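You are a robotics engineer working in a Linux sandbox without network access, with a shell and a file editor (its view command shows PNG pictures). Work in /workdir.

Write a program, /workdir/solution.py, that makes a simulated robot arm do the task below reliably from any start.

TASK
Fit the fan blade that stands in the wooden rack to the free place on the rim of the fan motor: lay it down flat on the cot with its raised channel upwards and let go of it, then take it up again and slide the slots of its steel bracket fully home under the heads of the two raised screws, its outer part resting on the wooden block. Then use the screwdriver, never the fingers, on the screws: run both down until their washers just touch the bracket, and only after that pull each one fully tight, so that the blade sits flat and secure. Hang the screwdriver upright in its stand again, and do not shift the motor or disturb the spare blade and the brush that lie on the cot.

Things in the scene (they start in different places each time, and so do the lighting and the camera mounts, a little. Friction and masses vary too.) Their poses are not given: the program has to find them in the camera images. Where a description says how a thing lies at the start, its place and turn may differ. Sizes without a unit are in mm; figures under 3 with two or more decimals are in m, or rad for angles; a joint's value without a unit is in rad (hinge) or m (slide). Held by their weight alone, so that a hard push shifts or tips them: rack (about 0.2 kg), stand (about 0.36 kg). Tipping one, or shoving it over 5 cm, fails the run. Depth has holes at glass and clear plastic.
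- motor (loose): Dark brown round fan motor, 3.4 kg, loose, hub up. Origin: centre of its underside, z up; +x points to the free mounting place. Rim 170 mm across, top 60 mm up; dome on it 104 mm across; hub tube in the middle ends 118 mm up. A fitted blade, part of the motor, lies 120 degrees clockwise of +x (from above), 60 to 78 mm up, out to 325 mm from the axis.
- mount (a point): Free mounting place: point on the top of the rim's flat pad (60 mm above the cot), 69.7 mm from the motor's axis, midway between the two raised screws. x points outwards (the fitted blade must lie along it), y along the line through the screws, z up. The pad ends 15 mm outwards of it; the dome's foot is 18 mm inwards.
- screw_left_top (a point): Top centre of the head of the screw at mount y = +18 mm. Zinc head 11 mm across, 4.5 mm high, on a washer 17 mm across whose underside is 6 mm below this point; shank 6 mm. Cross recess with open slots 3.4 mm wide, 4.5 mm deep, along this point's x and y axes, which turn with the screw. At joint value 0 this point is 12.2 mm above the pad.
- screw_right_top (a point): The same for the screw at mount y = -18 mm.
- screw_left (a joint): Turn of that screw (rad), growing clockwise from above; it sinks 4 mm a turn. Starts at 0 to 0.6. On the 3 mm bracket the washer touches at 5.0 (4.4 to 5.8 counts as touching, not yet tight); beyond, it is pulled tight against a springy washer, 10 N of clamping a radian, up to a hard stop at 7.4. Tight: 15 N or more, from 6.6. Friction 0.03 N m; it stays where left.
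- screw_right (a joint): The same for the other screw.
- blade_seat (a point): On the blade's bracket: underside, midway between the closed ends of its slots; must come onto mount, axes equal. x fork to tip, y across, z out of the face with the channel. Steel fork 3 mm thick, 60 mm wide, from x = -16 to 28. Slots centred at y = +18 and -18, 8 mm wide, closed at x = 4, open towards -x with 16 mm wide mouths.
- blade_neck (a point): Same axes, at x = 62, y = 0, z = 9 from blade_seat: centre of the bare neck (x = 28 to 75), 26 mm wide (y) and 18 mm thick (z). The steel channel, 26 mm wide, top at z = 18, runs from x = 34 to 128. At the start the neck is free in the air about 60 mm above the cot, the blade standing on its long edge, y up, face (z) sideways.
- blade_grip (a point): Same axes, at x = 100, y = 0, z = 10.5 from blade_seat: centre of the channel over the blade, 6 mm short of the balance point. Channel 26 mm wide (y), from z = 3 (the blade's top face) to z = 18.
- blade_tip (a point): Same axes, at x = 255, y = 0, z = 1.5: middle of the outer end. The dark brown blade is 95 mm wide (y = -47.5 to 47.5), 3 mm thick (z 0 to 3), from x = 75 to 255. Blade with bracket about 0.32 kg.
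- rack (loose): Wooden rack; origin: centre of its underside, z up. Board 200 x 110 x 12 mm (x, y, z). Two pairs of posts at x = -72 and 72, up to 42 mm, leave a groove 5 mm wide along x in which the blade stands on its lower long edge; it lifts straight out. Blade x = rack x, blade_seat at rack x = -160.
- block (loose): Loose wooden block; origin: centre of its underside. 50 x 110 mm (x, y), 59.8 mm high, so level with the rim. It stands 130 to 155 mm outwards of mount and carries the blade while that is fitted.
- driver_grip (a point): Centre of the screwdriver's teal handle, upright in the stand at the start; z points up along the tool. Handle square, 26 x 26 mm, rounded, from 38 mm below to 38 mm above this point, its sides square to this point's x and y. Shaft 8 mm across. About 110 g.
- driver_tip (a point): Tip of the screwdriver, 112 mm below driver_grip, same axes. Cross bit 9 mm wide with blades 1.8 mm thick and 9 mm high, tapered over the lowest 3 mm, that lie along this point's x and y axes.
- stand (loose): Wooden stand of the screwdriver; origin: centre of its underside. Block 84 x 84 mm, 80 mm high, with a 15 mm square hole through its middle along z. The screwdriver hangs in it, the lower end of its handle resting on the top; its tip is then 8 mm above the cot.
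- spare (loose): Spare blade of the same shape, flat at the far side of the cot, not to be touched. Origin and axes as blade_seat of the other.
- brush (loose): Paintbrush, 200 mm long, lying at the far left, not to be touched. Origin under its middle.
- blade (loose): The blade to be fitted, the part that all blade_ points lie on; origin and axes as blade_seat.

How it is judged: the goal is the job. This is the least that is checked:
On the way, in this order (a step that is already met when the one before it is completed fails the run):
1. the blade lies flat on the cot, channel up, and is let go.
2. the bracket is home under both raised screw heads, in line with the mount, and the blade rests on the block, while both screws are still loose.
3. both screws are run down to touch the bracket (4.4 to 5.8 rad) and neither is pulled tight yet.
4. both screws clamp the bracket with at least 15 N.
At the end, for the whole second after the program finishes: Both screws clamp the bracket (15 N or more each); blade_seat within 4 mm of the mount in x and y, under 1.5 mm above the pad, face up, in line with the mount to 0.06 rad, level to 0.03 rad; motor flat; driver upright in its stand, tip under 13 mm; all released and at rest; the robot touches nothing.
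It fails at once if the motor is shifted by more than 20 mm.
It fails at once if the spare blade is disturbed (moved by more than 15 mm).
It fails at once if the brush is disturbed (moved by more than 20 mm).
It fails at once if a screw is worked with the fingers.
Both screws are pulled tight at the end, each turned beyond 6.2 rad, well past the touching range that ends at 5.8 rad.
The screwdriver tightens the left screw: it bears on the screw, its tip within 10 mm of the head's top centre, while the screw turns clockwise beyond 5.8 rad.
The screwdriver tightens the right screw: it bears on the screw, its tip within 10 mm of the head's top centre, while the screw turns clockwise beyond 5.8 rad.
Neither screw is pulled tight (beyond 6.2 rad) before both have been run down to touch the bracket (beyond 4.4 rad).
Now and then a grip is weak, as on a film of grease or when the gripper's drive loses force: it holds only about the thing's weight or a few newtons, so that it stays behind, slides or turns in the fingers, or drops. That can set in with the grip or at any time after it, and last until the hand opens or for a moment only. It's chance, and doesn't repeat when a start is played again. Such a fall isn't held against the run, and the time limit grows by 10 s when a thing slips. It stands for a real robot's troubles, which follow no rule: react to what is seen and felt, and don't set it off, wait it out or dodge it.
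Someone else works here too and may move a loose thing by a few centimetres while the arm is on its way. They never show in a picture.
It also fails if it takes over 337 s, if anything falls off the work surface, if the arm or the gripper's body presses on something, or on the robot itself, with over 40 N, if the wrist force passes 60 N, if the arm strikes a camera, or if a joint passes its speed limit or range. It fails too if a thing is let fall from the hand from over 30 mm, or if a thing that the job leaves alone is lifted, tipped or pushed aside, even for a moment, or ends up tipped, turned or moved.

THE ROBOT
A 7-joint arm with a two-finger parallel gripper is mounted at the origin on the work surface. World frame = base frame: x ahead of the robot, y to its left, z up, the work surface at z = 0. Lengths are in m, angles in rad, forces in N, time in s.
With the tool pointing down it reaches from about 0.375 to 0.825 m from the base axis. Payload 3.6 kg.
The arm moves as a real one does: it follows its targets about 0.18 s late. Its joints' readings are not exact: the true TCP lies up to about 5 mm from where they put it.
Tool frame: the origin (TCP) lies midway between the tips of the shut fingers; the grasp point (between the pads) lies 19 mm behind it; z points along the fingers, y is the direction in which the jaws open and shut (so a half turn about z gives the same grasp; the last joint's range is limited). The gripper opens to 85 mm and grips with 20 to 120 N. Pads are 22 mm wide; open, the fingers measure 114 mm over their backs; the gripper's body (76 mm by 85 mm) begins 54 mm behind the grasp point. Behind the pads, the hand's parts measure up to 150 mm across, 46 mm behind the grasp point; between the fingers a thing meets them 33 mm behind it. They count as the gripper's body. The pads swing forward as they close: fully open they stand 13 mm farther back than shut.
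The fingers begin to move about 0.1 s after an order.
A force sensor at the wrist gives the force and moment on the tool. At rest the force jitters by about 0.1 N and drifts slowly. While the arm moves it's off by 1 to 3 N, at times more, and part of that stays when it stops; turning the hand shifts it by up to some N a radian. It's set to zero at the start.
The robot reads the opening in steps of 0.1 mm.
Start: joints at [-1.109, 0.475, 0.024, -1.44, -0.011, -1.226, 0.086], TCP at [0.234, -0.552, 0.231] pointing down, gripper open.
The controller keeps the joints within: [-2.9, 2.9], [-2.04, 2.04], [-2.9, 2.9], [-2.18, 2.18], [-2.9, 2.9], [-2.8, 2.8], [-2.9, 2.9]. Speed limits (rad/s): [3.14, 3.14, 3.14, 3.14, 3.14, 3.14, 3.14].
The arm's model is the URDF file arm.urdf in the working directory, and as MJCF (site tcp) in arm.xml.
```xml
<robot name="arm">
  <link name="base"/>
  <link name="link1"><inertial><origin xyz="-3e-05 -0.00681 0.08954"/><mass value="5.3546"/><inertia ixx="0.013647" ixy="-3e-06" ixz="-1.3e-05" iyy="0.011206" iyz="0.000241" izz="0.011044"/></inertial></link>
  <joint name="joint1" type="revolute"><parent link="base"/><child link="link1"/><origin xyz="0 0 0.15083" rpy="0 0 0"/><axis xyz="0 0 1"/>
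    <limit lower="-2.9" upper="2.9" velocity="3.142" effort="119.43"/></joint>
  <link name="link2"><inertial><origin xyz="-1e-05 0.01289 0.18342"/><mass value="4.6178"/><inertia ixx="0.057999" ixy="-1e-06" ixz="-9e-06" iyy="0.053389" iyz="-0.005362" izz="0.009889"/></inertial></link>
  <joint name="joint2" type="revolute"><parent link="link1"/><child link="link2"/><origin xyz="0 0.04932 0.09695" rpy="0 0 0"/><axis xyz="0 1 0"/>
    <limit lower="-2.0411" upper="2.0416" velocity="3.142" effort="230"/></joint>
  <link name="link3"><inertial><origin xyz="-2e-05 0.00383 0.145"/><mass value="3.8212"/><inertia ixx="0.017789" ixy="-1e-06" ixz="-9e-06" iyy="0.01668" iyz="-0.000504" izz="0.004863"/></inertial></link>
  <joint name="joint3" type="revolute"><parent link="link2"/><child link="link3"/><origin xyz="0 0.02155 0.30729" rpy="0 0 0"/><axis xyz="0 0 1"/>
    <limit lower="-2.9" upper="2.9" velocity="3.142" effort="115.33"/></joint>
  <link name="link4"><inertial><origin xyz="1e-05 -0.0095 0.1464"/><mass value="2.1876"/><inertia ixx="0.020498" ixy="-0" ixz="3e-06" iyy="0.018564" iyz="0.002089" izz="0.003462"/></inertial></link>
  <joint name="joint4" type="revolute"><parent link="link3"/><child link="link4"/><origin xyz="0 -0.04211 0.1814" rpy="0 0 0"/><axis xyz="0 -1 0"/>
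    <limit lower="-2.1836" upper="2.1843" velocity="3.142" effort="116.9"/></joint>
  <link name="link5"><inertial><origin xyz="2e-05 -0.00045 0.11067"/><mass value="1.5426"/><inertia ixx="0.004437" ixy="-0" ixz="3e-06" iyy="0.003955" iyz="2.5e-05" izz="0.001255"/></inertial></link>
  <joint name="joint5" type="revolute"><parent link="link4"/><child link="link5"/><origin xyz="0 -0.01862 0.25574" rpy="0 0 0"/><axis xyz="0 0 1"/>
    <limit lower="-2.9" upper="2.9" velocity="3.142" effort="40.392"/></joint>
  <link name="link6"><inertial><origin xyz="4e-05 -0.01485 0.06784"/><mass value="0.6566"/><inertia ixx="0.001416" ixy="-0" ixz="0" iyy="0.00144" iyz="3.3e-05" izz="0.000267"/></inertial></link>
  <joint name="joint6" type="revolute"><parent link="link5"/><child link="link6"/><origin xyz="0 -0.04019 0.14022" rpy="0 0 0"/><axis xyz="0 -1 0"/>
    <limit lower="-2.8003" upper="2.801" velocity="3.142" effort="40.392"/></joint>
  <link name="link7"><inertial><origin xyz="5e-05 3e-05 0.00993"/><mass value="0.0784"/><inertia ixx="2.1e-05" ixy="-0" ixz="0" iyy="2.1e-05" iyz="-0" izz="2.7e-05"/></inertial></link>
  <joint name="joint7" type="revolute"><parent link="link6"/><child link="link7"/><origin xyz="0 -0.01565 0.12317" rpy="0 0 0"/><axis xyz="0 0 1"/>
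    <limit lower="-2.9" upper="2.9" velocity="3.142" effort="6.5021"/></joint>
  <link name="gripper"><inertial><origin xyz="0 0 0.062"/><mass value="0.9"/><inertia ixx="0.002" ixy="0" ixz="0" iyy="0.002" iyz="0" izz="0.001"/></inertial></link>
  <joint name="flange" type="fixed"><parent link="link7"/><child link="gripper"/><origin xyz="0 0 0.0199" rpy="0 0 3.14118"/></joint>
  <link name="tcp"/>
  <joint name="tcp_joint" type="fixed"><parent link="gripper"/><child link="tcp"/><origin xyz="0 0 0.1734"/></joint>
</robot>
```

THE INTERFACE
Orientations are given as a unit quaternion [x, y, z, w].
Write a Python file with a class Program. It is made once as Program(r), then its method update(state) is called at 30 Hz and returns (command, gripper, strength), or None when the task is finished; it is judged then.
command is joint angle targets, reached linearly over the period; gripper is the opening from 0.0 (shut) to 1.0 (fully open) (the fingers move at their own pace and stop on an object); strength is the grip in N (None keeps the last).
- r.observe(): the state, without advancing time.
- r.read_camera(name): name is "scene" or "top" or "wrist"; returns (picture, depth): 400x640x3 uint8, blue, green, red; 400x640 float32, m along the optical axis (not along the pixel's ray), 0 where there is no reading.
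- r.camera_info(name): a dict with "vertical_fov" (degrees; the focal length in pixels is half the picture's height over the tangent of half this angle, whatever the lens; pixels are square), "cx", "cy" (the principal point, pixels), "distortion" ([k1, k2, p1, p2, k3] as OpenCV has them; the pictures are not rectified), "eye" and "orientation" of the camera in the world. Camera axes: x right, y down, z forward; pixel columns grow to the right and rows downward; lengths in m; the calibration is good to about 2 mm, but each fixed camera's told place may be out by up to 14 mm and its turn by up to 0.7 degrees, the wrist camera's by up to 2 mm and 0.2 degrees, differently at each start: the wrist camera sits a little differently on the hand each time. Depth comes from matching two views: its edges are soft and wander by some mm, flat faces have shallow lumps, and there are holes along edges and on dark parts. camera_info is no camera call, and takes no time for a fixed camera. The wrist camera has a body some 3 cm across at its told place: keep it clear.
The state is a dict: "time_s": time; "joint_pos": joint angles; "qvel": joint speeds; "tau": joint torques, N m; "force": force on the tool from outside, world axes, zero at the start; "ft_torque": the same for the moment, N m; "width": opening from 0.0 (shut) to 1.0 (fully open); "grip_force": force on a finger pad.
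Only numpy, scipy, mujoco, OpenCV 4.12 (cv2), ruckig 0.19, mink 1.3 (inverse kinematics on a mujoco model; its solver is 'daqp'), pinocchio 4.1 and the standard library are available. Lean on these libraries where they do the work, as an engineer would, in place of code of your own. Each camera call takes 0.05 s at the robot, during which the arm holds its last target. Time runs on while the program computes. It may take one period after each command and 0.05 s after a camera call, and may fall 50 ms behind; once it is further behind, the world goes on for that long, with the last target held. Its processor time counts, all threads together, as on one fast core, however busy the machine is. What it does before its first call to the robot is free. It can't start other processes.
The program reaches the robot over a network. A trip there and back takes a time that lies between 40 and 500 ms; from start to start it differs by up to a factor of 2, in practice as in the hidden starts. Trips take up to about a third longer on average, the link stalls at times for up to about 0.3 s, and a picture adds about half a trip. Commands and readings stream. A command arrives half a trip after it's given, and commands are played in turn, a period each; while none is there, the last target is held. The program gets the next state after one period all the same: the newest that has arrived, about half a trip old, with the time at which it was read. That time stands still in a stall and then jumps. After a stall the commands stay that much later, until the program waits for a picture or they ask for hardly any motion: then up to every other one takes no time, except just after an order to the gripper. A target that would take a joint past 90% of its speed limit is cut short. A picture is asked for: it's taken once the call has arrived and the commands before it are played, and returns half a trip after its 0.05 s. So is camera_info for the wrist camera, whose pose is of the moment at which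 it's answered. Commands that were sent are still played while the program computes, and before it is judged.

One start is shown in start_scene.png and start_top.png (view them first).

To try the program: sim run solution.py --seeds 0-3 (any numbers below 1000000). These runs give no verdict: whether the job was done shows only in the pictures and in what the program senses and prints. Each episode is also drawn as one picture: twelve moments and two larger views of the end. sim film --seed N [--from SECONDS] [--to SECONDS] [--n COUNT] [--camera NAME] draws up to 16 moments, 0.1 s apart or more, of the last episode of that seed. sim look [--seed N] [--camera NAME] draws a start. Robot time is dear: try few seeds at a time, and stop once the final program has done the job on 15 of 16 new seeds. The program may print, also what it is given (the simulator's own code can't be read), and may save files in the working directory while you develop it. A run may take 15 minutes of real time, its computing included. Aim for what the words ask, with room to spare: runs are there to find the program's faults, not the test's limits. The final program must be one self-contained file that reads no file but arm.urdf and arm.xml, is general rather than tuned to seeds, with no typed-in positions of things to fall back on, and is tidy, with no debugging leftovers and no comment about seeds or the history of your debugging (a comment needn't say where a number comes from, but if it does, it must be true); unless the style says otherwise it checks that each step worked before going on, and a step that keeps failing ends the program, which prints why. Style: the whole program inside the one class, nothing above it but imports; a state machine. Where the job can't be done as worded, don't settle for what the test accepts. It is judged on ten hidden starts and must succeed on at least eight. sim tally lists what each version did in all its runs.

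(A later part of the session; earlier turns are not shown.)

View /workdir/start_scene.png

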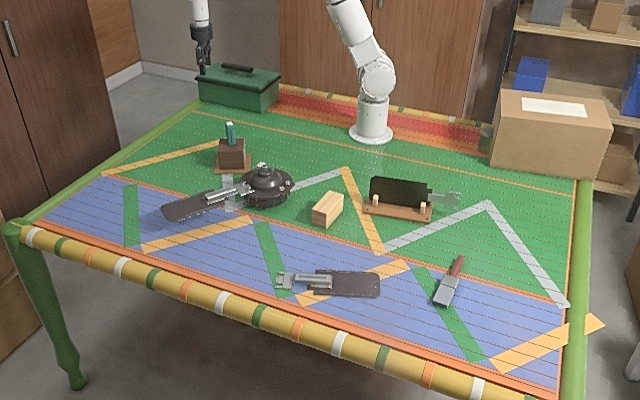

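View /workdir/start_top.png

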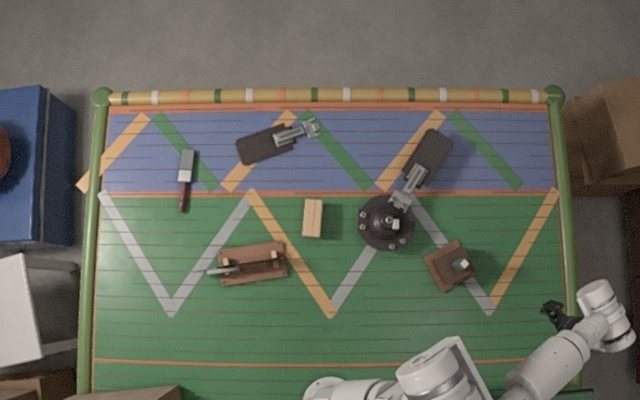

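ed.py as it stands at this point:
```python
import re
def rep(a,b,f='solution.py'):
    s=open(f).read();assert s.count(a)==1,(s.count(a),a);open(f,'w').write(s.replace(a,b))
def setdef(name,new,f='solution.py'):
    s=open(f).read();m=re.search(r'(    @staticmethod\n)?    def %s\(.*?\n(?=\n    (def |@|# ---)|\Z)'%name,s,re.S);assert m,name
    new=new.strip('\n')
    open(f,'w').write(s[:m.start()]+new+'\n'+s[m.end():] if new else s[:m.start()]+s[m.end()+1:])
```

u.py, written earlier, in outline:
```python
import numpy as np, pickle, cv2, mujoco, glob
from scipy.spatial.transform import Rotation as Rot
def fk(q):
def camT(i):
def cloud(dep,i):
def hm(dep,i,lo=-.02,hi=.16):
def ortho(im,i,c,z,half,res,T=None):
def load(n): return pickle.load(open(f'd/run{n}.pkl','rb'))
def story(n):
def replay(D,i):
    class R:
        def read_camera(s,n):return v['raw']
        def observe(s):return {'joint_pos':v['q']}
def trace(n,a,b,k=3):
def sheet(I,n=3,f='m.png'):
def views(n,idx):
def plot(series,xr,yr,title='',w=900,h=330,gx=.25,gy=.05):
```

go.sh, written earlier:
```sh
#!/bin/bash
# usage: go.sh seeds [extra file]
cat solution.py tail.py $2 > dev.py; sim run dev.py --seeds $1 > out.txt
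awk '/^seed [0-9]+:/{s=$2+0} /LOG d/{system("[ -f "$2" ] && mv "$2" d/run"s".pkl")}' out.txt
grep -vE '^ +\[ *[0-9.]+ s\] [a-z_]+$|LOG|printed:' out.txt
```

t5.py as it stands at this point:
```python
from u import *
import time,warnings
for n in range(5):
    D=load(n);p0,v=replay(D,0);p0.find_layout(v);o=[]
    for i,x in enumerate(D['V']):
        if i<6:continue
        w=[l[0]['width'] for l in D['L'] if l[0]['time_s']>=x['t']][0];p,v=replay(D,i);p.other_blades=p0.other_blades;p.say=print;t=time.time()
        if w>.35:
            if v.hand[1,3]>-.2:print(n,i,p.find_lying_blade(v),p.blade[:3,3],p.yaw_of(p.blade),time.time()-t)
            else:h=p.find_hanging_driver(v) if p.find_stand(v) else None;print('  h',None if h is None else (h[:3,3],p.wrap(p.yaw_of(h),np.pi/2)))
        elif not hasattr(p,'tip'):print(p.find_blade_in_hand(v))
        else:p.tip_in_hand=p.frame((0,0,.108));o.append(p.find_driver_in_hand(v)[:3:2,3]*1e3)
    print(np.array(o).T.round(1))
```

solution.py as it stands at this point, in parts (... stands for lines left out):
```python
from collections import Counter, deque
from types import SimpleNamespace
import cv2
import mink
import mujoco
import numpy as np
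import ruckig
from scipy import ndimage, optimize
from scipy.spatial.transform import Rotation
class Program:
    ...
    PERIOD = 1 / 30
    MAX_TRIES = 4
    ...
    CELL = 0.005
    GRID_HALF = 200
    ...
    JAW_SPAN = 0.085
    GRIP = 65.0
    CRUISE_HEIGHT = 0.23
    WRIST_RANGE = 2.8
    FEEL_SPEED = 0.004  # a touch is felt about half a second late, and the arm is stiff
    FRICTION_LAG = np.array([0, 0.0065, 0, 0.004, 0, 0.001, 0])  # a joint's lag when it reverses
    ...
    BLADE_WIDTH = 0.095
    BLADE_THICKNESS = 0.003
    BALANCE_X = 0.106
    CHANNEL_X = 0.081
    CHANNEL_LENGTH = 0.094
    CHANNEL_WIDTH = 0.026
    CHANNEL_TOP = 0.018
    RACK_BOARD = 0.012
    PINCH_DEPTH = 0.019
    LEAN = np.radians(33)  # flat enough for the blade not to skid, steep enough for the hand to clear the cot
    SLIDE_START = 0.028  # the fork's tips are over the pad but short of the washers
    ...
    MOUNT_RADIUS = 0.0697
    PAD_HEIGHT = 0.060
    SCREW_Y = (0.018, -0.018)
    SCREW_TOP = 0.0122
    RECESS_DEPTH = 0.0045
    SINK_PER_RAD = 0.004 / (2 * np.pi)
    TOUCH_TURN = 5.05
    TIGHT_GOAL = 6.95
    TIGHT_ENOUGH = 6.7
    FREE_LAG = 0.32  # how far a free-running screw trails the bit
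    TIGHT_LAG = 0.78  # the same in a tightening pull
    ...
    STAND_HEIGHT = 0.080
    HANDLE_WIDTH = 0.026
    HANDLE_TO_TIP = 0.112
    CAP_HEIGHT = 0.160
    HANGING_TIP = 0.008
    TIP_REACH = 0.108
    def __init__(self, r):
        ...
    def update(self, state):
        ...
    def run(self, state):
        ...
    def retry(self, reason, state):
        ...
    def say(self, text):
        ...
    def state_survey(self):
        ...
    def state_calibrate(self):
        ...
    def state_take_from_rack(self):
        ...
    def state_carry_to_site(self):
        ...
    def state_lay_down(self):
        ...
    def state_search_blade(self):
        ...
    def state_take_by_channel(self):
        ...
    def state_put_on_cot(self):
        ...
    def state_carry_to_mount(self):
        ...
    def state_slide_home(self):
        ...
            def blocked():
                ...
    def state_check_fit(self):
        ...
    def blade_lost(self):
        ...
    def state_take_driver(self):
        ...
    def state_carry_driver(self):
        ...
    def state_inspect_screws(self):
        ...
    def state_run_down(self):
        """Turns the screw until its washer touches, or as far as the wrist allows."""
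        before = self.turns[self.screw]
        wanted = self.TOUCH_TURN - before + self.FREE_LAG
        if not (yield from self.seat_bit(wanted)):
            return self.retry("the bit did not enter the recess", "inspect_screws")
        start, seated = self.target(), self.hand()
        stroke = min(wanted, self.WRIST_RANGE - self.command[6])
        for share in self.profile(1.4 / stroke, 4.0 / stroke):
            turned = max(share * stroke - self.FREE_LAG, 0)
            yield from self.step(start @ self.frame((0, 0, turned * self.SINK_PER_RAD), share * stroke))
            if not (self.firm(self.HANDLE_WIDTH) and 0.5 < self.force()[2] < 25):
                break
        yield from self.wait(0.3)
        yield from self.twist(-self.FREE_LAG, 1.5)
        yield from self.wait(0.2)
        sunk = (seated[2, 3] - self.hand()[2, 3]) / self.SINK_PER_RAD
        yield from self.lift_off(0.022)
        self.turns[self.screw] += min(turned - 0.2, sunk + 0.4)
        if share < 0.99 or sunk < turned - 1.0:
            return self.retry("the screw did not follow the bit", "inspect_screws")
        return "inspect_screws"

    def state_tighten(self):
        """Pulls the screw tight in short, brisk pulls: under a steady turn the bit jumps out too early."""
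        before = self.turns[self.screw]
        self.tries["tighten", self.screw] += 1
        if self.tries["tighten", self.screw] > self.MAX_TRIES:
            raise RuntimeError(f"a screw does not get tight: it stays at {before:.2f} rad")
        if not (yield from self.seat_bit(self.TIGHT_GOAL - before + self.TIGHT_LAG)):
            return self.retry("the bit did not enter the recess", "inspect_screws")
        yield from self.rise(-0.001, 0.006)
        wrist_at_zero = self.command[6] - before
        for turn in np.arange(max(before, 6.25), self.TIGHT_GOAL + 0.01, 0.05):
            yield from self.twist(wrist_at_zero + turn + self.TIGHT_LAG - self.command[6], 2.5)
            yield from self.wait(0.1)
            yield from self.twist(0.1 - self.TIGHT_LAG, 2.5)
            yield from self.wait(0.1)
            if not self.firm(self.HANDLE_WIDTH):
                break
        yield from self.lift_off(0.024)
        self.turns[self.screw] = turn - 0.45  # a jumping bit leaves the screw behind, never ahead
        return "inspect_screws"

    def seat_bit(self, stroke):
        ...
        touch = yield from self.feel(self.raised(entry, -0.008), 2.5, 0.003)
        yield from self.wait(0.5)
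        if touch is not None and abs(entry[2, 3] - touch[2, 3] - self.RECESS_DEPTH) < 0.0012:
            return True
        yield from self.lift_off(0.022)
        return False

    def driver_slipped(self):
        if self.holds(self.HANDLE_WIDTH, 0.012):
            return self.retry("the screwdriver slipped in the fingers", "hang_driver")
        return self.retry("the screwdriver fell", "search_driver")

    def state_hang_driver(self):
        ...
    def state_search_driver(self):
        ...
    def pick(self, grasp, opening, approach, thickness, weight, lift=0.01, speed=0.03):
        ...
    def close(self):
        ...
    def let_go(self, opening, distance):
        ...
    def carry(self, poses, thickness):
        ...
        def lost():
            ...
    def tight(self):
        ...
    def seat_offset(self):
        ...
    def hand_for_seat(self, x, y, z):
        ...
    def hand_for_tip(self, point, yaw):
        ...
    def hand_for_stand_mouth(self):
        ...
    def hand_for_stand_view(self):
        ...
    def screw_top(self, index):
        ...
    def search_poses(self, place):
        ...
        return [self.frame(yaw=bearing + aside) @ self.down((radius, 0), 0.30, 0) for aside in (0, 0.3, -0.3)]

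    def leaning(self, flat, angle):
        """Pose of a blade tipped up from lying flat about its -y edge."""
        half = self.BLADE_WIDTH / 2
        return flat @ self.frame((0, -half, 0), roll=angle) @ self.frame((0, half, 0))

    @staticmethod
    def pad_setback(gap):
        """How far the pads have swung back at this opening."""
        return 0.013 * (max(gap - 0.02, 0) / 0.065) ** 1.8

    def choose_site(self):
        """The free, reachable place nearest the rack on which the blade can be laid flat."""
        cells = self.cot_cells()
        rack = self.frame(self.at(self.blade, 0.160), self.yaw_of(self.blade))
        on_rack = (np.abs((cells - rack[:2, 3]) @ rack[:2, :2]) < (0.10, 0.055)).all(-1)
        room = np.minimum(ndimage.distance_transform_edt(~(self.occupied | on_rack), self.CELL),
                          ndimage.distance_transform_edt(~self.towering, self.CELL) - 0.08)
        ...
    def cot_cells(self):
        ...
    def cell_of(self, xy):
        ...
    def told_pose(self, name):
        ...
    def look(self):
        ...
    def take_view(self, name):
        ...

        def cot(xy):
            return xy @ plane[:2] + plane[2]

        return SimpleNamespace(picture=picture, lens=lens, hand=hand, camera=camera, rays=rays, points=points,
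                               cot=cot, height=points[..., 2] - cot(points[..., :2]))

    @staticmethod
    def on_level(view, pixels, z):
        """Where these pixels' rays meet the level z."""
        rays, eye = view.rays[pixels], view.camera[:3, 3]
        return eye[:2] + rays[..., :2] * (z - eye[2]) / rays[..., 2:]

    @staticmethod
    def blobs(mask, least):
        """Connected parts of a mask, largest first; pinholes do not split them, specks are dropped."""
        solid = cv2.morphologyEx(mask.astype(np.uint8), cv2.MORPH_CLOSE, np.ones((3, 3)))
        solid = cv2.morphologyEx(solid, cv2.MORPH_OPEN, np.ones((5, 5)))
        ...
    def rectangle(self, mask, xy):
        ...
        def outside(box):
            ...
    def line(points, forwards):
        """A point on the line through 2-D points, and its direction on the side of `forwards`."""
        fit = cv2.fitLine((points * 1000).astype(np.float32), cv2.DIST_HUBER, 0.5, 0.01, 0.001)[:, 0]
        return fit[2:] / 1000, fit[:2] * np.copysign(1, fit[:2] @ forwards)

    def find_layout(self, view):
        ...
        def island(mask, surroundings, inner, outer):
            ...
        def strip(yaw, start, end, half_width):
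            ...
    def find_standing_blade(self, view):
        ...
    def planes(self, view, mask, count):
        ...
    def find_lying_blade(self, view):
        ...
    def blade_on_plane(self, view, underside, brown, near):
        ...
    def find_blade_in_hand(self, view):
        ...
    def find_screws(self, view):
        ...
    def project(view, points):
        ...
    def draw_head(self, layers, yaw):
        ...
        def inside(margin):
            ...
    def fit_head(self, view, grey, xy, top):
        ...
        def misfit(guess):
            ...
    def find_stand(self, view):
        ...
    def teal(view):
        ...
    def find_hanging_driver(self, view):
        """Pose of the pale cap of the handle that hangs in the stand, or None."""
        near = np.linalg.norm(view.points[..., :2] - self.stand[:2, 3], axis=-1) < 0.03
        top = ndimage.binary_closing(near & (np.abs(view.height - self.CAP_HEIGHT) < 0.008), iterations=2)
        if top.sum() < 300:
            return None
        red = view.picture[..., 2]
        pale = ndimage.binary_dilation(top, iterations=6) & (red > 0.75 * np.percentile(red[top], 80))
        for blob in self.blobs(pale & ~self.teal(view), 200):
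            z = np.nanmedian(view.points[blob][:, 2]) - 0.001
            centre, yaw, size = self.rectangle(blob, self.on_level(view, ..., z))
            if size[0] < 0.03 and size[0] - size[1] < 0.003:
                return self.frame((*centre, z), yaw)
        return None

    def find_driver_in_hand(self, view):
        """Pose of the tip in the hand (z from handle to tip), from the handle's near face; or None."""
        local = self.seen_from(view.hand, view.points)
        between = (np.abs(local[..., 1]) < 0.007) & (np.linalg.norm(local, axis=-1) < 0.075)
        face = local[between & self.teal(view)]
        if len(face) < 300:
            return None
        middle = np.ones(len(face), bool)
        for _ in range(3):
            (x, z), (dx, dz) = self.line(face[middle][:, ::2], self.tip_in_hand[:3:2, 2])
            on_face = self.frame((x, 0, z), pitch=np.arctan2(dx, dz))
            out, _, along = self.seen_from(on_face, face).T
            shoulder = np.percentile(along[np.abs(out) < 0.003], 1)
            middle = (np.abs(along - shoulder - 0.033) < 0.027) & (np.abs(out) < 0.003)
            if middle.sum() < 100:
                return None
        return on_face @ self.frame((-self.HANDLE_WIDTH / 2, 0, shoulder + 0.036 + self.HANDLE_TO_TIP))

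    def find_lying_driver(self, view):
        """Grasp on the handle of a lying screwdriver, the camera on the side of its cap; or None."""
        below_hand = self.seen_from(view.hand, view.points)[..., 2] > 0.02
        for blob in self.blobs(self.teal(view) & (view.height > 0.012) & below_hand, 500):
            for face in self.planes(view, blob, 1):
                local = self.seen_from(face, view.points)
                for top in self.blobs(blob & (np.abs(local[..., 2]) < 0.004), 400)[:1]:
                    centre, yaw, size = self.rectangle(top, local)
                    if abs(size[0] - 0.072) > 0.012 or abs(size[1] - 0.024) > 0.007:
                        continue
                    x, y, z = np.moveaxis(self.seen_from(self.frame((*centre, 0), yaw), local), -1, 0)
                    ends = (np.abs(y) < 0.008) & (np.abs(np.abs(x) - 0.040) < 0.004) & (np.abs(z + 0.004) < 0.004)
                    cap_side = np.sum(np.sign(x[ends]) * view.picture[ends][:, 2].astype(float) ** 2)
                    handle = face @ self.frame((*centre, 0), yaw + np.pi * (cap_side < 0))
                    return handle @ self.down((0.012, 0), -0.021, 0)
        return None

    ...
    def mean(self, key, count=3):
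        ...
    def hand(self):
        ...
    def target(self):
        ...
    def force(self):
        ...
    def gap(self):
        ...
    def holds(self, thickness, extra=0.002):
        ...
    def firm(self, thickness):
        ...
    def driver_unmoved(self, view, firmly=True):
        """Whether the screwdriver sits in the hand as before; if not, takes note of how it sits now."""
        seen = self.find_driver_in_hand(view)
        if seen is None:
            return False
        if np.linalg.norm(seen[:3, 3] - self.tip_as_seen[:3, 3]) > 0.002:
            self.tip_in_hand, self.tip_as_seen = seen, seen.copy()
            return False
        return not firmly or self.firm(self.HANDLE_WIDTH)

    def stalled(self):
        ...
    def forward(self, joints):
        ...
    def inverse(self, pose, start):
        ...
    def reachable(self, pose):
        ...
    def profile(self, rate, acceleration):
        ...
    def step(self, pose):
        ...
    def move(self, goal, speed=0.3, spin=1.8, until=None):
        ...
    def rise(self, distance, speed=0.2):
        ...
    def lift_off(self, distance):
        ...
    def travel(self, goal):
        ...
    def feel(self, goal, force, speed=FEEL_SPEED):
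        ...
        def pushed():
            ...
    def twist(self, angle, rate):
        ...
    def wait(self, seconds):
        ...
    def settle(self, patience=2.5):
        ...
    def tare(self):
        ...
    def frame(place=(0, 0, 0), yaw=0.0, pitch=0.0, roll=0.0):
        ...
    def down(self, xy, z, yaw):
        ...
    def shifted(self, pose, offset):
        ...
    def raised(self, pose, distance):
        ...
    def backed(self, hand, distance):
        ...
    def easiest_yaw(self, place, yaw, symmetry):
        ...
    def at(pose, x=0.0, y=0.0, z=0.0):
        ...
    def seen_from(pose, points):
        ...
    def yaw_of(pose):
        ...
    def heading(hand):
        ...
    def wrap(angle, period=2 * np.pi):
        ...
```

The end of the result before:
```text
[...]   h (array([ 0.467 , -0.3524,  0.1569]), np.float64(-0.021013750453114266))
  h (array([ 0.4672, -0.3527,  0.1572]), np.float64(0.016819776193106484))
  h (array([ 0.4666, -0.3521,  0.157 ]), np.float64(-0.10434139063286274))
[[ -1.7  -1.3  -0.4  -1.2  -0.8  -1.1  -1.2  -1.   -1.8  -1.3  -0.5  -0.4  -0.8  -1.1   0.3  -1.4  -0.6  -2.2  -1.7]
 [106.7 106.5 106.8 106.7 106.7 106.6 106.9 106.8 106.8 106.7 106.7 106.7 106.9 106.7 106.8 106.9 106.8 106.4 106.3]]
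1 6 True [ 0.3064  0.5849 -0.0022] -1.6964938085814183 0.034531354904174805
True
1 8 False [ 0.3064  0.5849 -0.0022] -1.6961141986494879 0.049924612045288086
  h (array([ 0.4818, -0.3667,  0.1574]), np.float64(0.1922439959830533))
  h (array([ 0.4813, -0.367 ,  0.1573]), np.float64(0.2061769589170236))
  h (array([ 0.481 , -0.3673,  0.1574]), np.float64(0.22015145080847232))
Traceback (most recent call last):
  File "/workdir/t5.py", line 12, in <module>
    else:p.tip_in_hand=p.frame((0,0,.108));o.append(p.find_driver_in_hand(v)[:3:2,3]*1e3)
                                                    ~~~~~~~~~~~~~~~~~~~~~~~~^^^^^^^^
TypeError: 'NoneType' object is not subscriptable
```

```bash
cd /workdir; python3 - <<'E'
from ed import *
rep("face = local[between & self.teal(view)]","face = local[between & (view.picture[..., 1] > 1.08 * view.picture[..., 2])]")
rep("(np.abs(local[..., 1]) < 0.007) & (np.linalg","(np.abs(local[..., 1]) < 0.008) & (np.linalg")
rep("cv2.DIST_HUBER, 0.5, 0.01, 0.001","cv2.DIST_HUBER, 2, 0.01, 0.001")
rep("shoulder - 0.033) < 0.027","shoulder - 0.031) < 0.026")
rep("            if v.hand[1,3]>-.2:","            if v.hand[1,3]<.2:p.blade=p.mount\n            if v.hand[1,3]>-.2:","t5.py")
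E
python3 t5.py; python3 -c "
from u import *
I=[]
for n in range(5):
    D=load(n)
    for i in (10,12,-3):
        p,v=replay(D,i);im=v.picture.copy();t=p.teal(v);im[t&((np.indices(t.shape).sum(0)%4)==0)]=(0,0,255);I.append(im)
sheet(I)"
```

View /workdir/m.png

```text
0 6 True [ 0.2334  0.6445 -0.0031] -1.5920651841755409 0.04000043869018555
0 7 True [ 0.2163  0.6438 -0.0031] -1.5860492025509427 0.03824949264526367
True
0 9 True [ 0.5747 -0.0776  0.0567] 1.1495356274478403 0.034956932067871094
  h (array([ 0.4671, -0.3524,  0.1564]), np.float64(-0.0009754184518060427))
  h (array([ 0.467 , -0.3524,  0.1569]), np.float64(-0.021013750453114266))
  h (array([ 0.4672, -0.3527,  0.1572]), np.float64(0.016819776193106484))
  h (array([ 0.4666, -0.3521,  0.157 ]), np.float64(-0.10434139063286274))
[[ -1.5  -0.6  -0.3  -0.9  -0.6  -0.7  -1.   -0.8  -1.8  -1.   -0.5  -0.2  -0.7  -1.    0.3  -1.2  -0.4  -1.2  -0.7]
 [106.9 106.8 106.7 106.7 106.8 106.6 106.9 106.8 106.8 106.7 106.7 106.7 106.8 106.8 106.7 106.8 106.8 106.6 106.7]]
1 6 True [ 0.3064  0.5849 -0.0022] -1.6964938085814183 0.036691904067993164
True
1 8 True [ 0.573  -0.0019  0.0577] 1.5181934478189547 0.06587839126586914
  h (array([ 0.4818, -0.3667,  0.1574]), np.float64(0.1922439959830533))
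  h (array([ 0.4813, -0.367 ,  0.1573]), np.float64(0.2061769589170236))
  h (array([ 0.481 , -0.3673,  0.1574]), np.float64(0.22015145080847232))
  h (array([ 0.4809, -0.3668,  0.1573]), np.float64(-0.1743898878917194))
[[ -0.2   0.5   0.2   0.1   0.5   0.5   0.    0.2   1.3  -0.4]
 [107.8 107.5 107.6 107.7 107.8 107.8 107.8 107.6 107.7 107.7]]
2 6 True [ 0.3074  0.6451 -0.0023] -1.7011433791716561 0.04152512550354004
True
2 8 True [ 0.5615 -0.0773  0.058 ] 1.2430104188335258 0.06724357604980469
  h (array([ 0.5037, -0.3141,  0.1572]), np.float64(-0.04021064736564517))
  h (array([ 0.5036, -0.3143,  0.1573]), np.float64(-0.022674665436893893))
  h (array([ 0.5039, -0.3138,  0.1571]), np.float64(-0.016014607782453005))
  h (array([ 0.5032, -0.3141,  0.1574]), np.float64(-0.23985583394599042))
[[ -1.1  -0.   -0.1  -0.5   0.3  -0.7  -0.2  -0.1  -0.3  -0.5  -1.1]
 [108.2 108.3 108.2 108.3 108.3 108.3 108.2 108.2 108.3 108.2 108.3]]
3 6 True [ 0.252   0.525  -0.0002] -1.5699901885439085 0.03429460525512695
True
3 8 True [ 0.5126 -0.1019  0.0599] 1.4595314585487977 0.04337430000305176
  h (array([ 0.4759, -0.3891,  0.1586]), np.float64(-0.2742140650008955))
  h (array([ 0.4757, -0.3891,  0.1585]), np.float64(-0.3137832601766517))
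  h (array([ 0.4762, -0.3895,  0.1582]), np.float64(-0.30045129276896354))
  h (array([ 0.4759, -0.3887,  0.1586]), np.float64(-0.11544883141429807))
[[ -0.1   0.2   0.5   0.   -0.1   0.4   0.1  -0.    0.5  -0.2]
 [108.9 109.  108.7 108.8 108.9 108.9 108.8 108.8 108.9 108.8]]
4 6 True [ 0.2973  0.6243 -0.0029] -1.5968996199555212 0.03594231605529785
True
4 8 True [ 0.5658 -0.0822  0.0575] 1.257908262358804 0.05109691619873047
  h (array([ 0.5226, -0.3782,  0.1563]), np.float64(-0.184440475355081))
  h (array([ 0.5224, -0.3784,  0.1561]), np.float64(-0.19252546575668728))
  h (array([ 0.5227, -0.3786,  0.1557]), np.float64(-0.21236566183745165))
  h (array([ 0.5226, -0.3785,  0.1562]), np.float64(0.07708880890916003))
[[ 13.5  -0.4  -0.2  -0.4  -0.4  -0.3   0.2  -0.2  14.3  -0.5]
 [ 76.3 109.  108.9 109.1 109.  108.9 109.  108.9  75.6 109.1]]
```

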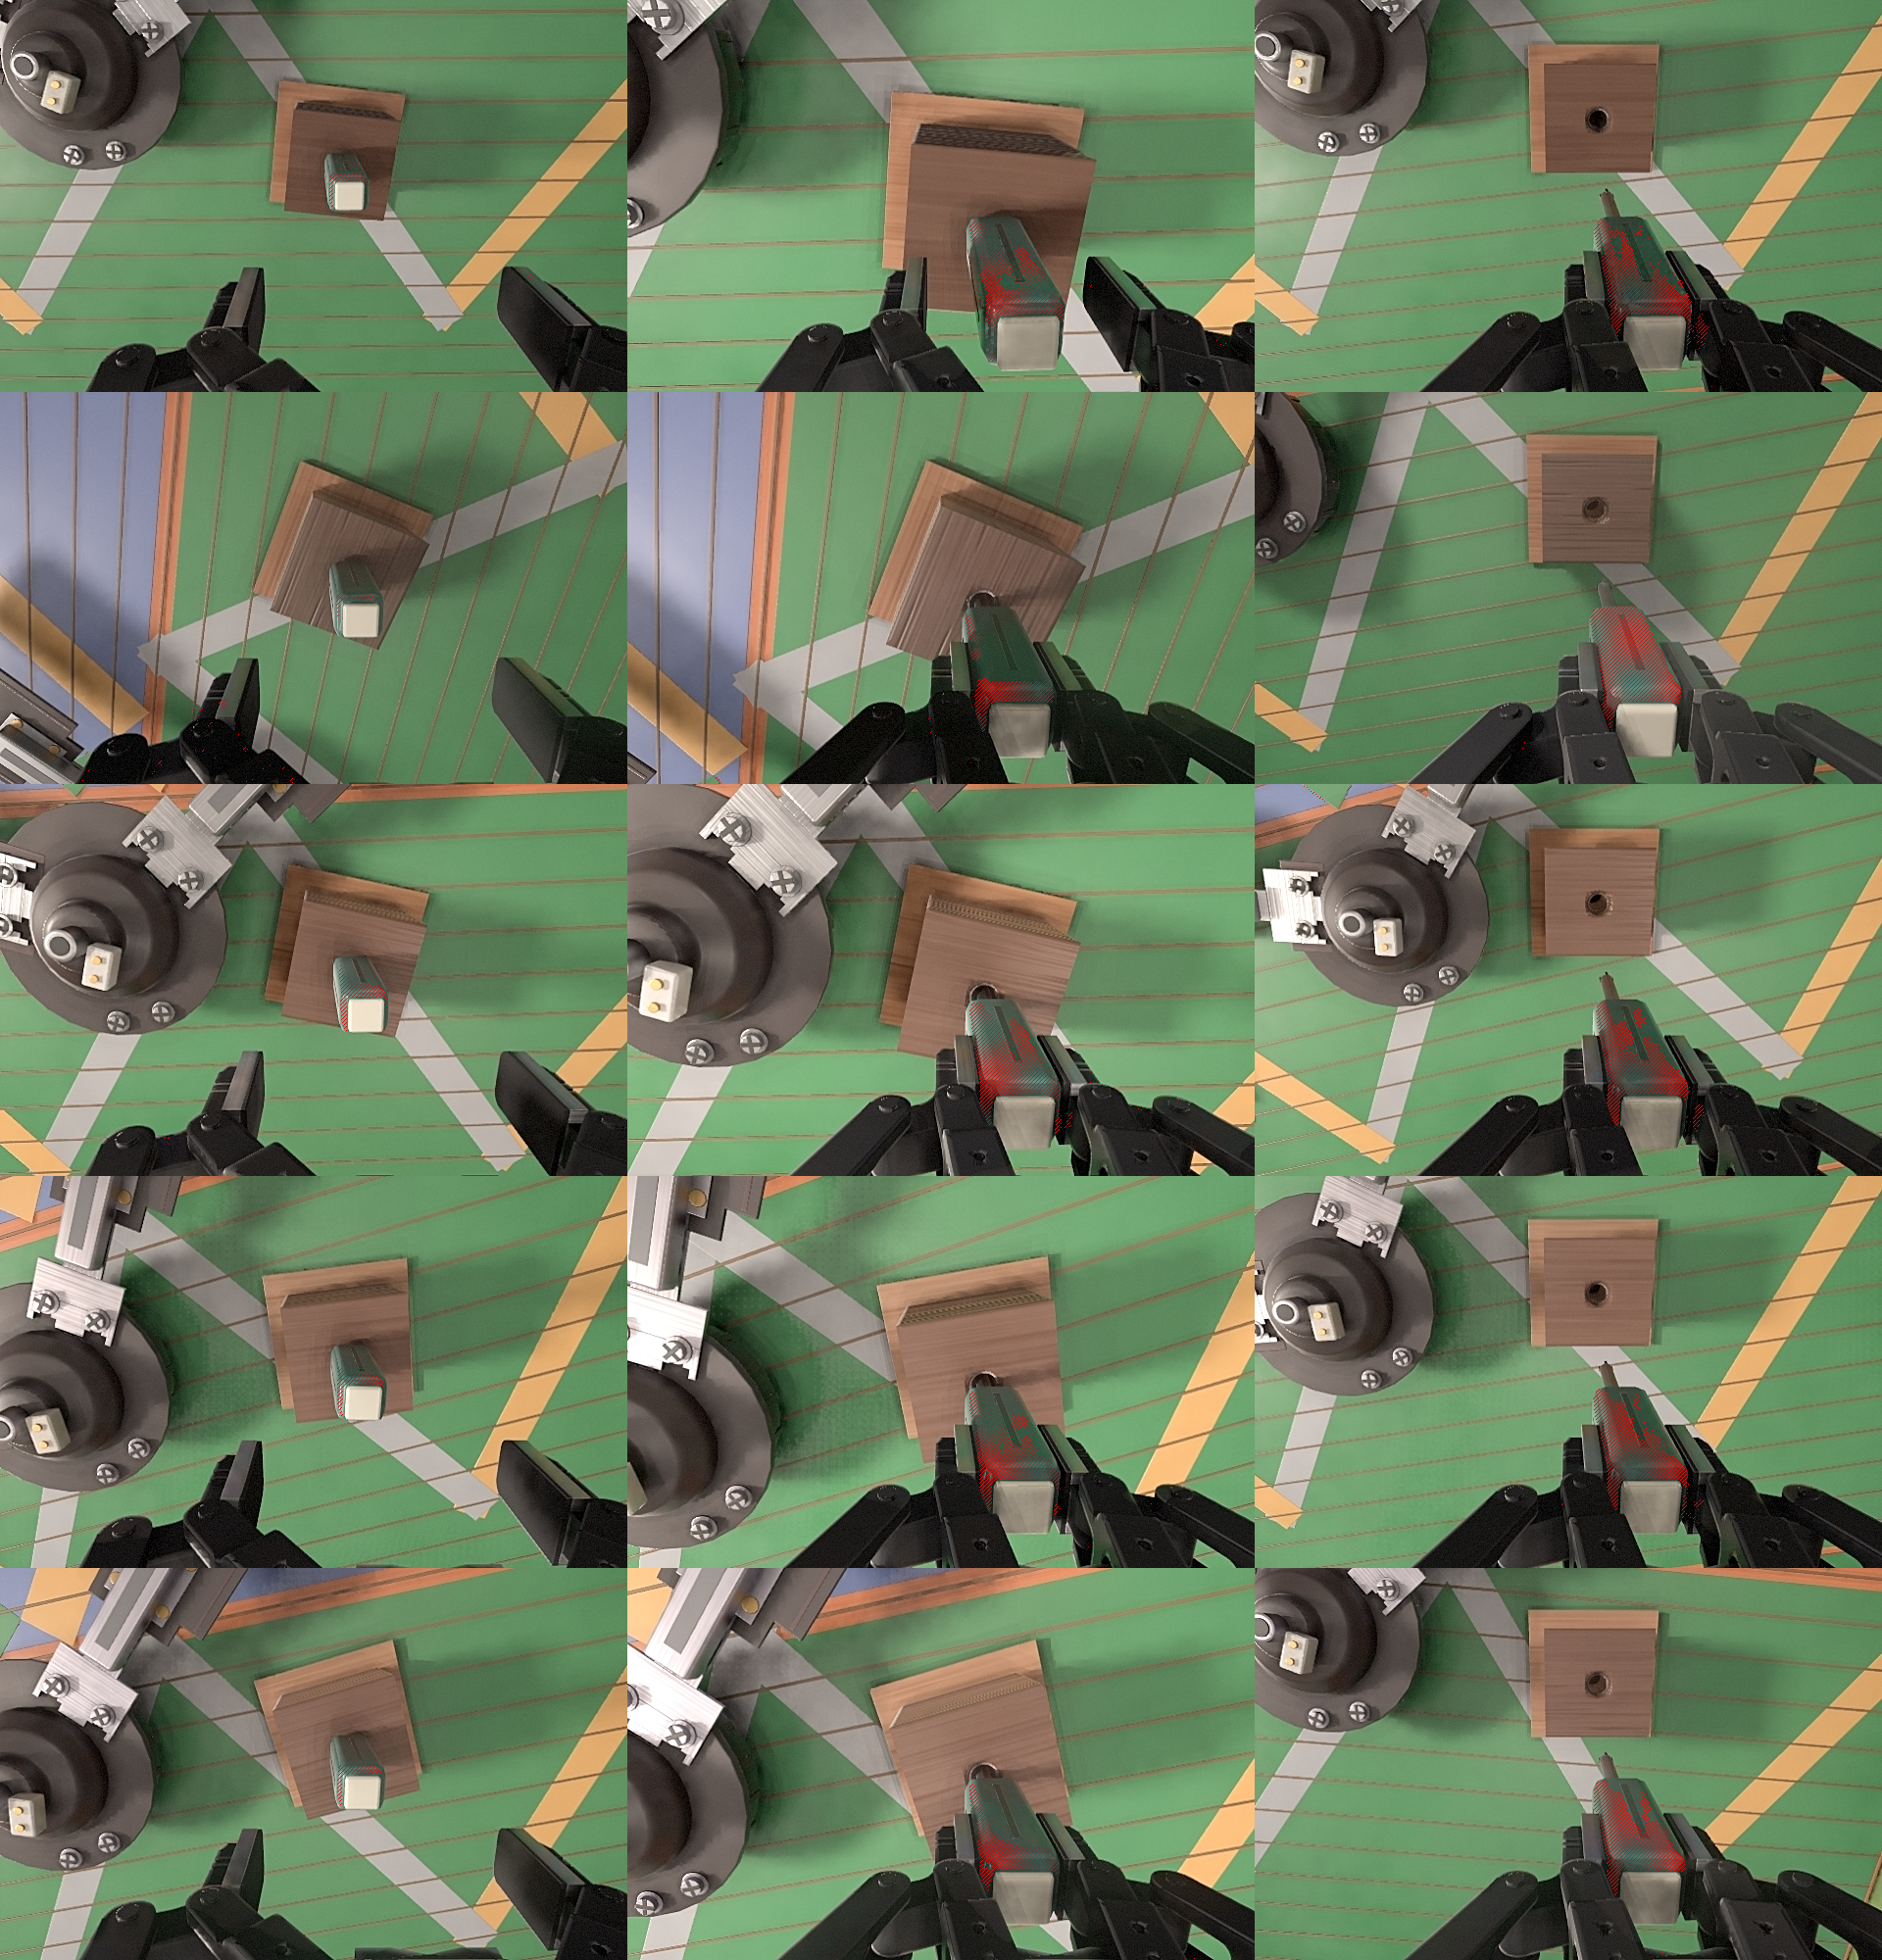

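```bash
cd /workdir; python3 - <<'E'
from ed import *
setdef('teal','''
    @staticmethod
    def greenish(view):
        """The teal handle mirrors the mat, so only its height tells the two apart."""
        return view.picture[..., 1] > 1.08 * view.picture[..., 2]
''')
rep("pale & ~self.teal(view)","pale");rep("self.teal(view) & (view.height","self.greenish(view) & (view.height")
rep("(view.picture[..., 1] > 1.08 * view.picture[..., 2])]","self.greenish(view)]")
rep("""        middle = np.ones(len(face), bool)
""","""        profile = np.unique(np.round(face[:, ::2], 3), axis=0)
        normals = np.array([(np.cos(angle), np.sin(angle)) for angle in np.arange(0, np.pi, 0.03)])
        offsets = np.arange(-0.08, 0.08, 0.002)
        votes = np.array([np.histogram(profile @ normal, offsets)[0] for normal in normals])
        best_normal, best_offset = np.unravel_index(votes.argmax(), votes.shape)
        middle = np.abs(face[:, ::2] @ normals[best_normal] - offsets[best_offset] - 0.001) < 0.002
""")
rep("""        if np.linalg.norm(seen[:3, 3] - self.tip_as_seen[:3, 3]) > 0.002:
""","""        aside, _, along = np.abs(self.seen_from(self.tip_as_seen, seen[:3, 3]))
        if aside > 0.003 or along > 0.001:
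""")
s=open('solution.py').read().replace('''return self.retry("the bit did not enter the recess", "inspect_screws")''','return self.bit_missed()');open('solution.py','w').write(s)
rep("    def driver_slipped(self):",'''    def bit_missed(self):
        """A second miss calls for a fresh grip on the screwdriver."""
        reason = "the bit did not enter the recess"
        return self.retry(reason, "hang_driver" if self.tries[reason] == 1 else "inspect_screws")

    def driver_slipped(self):''')
E
python3 t5.py | grep '\[ *-\?[0-9]*\.[0-9 ] ' ; ./go.sh 5-8
```

```text
[[ -1.5  -0.6  -0.3  -0.8  -0.6  -0.7  -1.2  -0.7  -1.4  -1.   -0.4  -0.2  -0.7  -1.    0.3  -1.2  -0.4  -1.2  -0.7]
 [106.9 106.8 106.7 106.7 106.8 106.6 106.9 106.8 106.8 106.7 106.7 106.7 106.8 106.8 106.7 106.9 106.8 106.6 106.7]]
[[ -0.2   0.4   0.2   0.1   0.6   0.5   0.    0.2   1.3  -0.5]
 [107.8 107.5 107.6 107.7 107.8 107.8 107.8 107.6 107.7 107.8]]
[[ -1.1  -0.   -0.   -0.5   0.3  -0.7  -0.2  -0.1  -0.3  -0.5  -1.1]
 [108.2 108.3 108.2 108.3 108.3 108.3 108.2 108.2 108.2 108.2 108.3]]
[[ -0.1   0.2   0.5   0.   -0.1   0.4   0.1  -0.2   0.5  -0.2]
 [109.  109.  108.7 108.8 108.9 108.9 108.8 108.8 108.9 108.8]]
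[[ -1.4  -0.4  -0.3  -0.4  -0.4  -0.3   0.2  -0.2  -0.9  -0.5]
 [108.9 109.  108.9 109.1 109.  108.9 109.  108.9 109.1 109.1]]
seed 5: ran (221.31 s, 3.67 s of it while the program computed)
  peaks (forces smoothed over 0.04 s; joint_speed as a share of its limit): {'wrist_N': 22.2, 'joint_speed': 0.83}
    [ 46.4 s] the blade did not come up with the hand
    [ 84.6 s]   seat [-1.5971  1.1759 -0.0529] -0.011 motor [ 509.1725 -124.5364]
    [107.8 s] screws at 0.53 and 0.01 rad
    [123.0 s] screws at 5.04 and 0.01 rad
    [137.5 s] screws at 5.05 and 3.92 rad
    [149.5 s] screws at 5.05 and 5.04 rad
    [171.7 s] screws at 6.54 and 5.03 rad
    [188.2 s] screws at 6.57 and 5.03 rad
    [204.2 s] screws at 6.65 and 5.02 rad
    [219.1 s] screws at 6.65 and 5.03 rad
    [219.1 s] gave up in tighten: a screw does not get tight: it stays at 6.65 rad
seed 6: ran (203.37 s, 3.53 s of it while the program computed)
  peaks (forces smoothed over 0.04 s; joint_speed as a share of its limit): {'wrist_N': 17.36, 'joint_speed': 0.81}
    [ 68.7 s]   seat [-1.0497 -0.4928 -0.113 ] -0.002 motor [ 576.7161 -159.5258]
    [ 89.9 s] screws at 0.09 and 0.26 rad
    [104.2 s] screws at 3.72 and 0.26 rad
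    [116.0 s] screws at 5.02 and 0.26 rad
    [130.9 s] screws at 5.02 and 5.03 rad
    [153.0 s] screws at 6.36 and 5.04 rad
    [172.2 s] screws at 6.63 and 5.03 rad
    [186.9 s] screws at 6.65 and 5.03 rad
    [201.3 s] screws at 6.64 and 5.03 rad
    [201.3 s] gave up in tighten: a screw does not get tight: it stays at 6.64 rad
seed 7: ran (192.59 s, 3.3 s of it while the program computed)
  peaks (forces smoothed over 0.04 s; joint_speed as a share of its limit): {'wrist_N': 16.19, 'joint_speed': 0.82}
    [ 70.3 s]   seat [-0.9735 -0.9825 -0.1126] 0.007 motor [533.0339 -50.5077]
    [ 92.2 s] screws at 0.38 and 0.31 rad
    [107.1 s] screws at 5.04 and 0.31 rad
    [122.1 s] screws at 5.04 and 5.04 rad
    [143.9 s] screws at 6.58 and 5.04 rad
    [159.2 s] screws at 6.54 and 5.04 rad
    [175.2 s] screws at 6.60 and 5.04 rad
    [190.6 s] screws at 6.60 and 5.04 rad
    [190.6 s] gave up in tighten: a screw does not get tight: it stays at 6.60 rad
seed 8: ran (208.67 s, 3.85 s of it while the program computed)
  peaks (forces smoothed over 0.04 s; joint_speed as a share of its limit): {'wrist_N': 18.78, 'joint_speed': 0.83}
    [ 73.7 s]   seat [-1.4143  0.384  -0.0287] -0.008 motor [ 574.9757 -122.7562]
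    [ 96.8 s] screws at 0.37 and 0.27 rad
    [112.0 s] screws at 5.05 and 0.27 rad
    [126.3 s] screws at 5.04 and 3.92 rad
    [138.0 s] screws at 5.04 and 5.03 rad
    [160.0 s] screws at 6.58 and 5.03 rad
    [175.6 s] screws at 6.63 and 5.03 rad
    [190.3 s] screws at 6.52 and 5.03 rad
    [206.5 s] screws at 6.67 and 5.03 rad
    [206.5 s] gave up in tighten: a screw does not get tight: it stays at 6.67 rad
seed 5 drawn, picture: /workdir/pics/film_18_5.png
seed 6 drawn, picture: /workdir/pics/film_18_6.png
seed 7 drawn, picture: /workdir/pics/film_18_7.png
seed 8 drawn, picture: /workdir/pics/film_18_8.png
4 run
```

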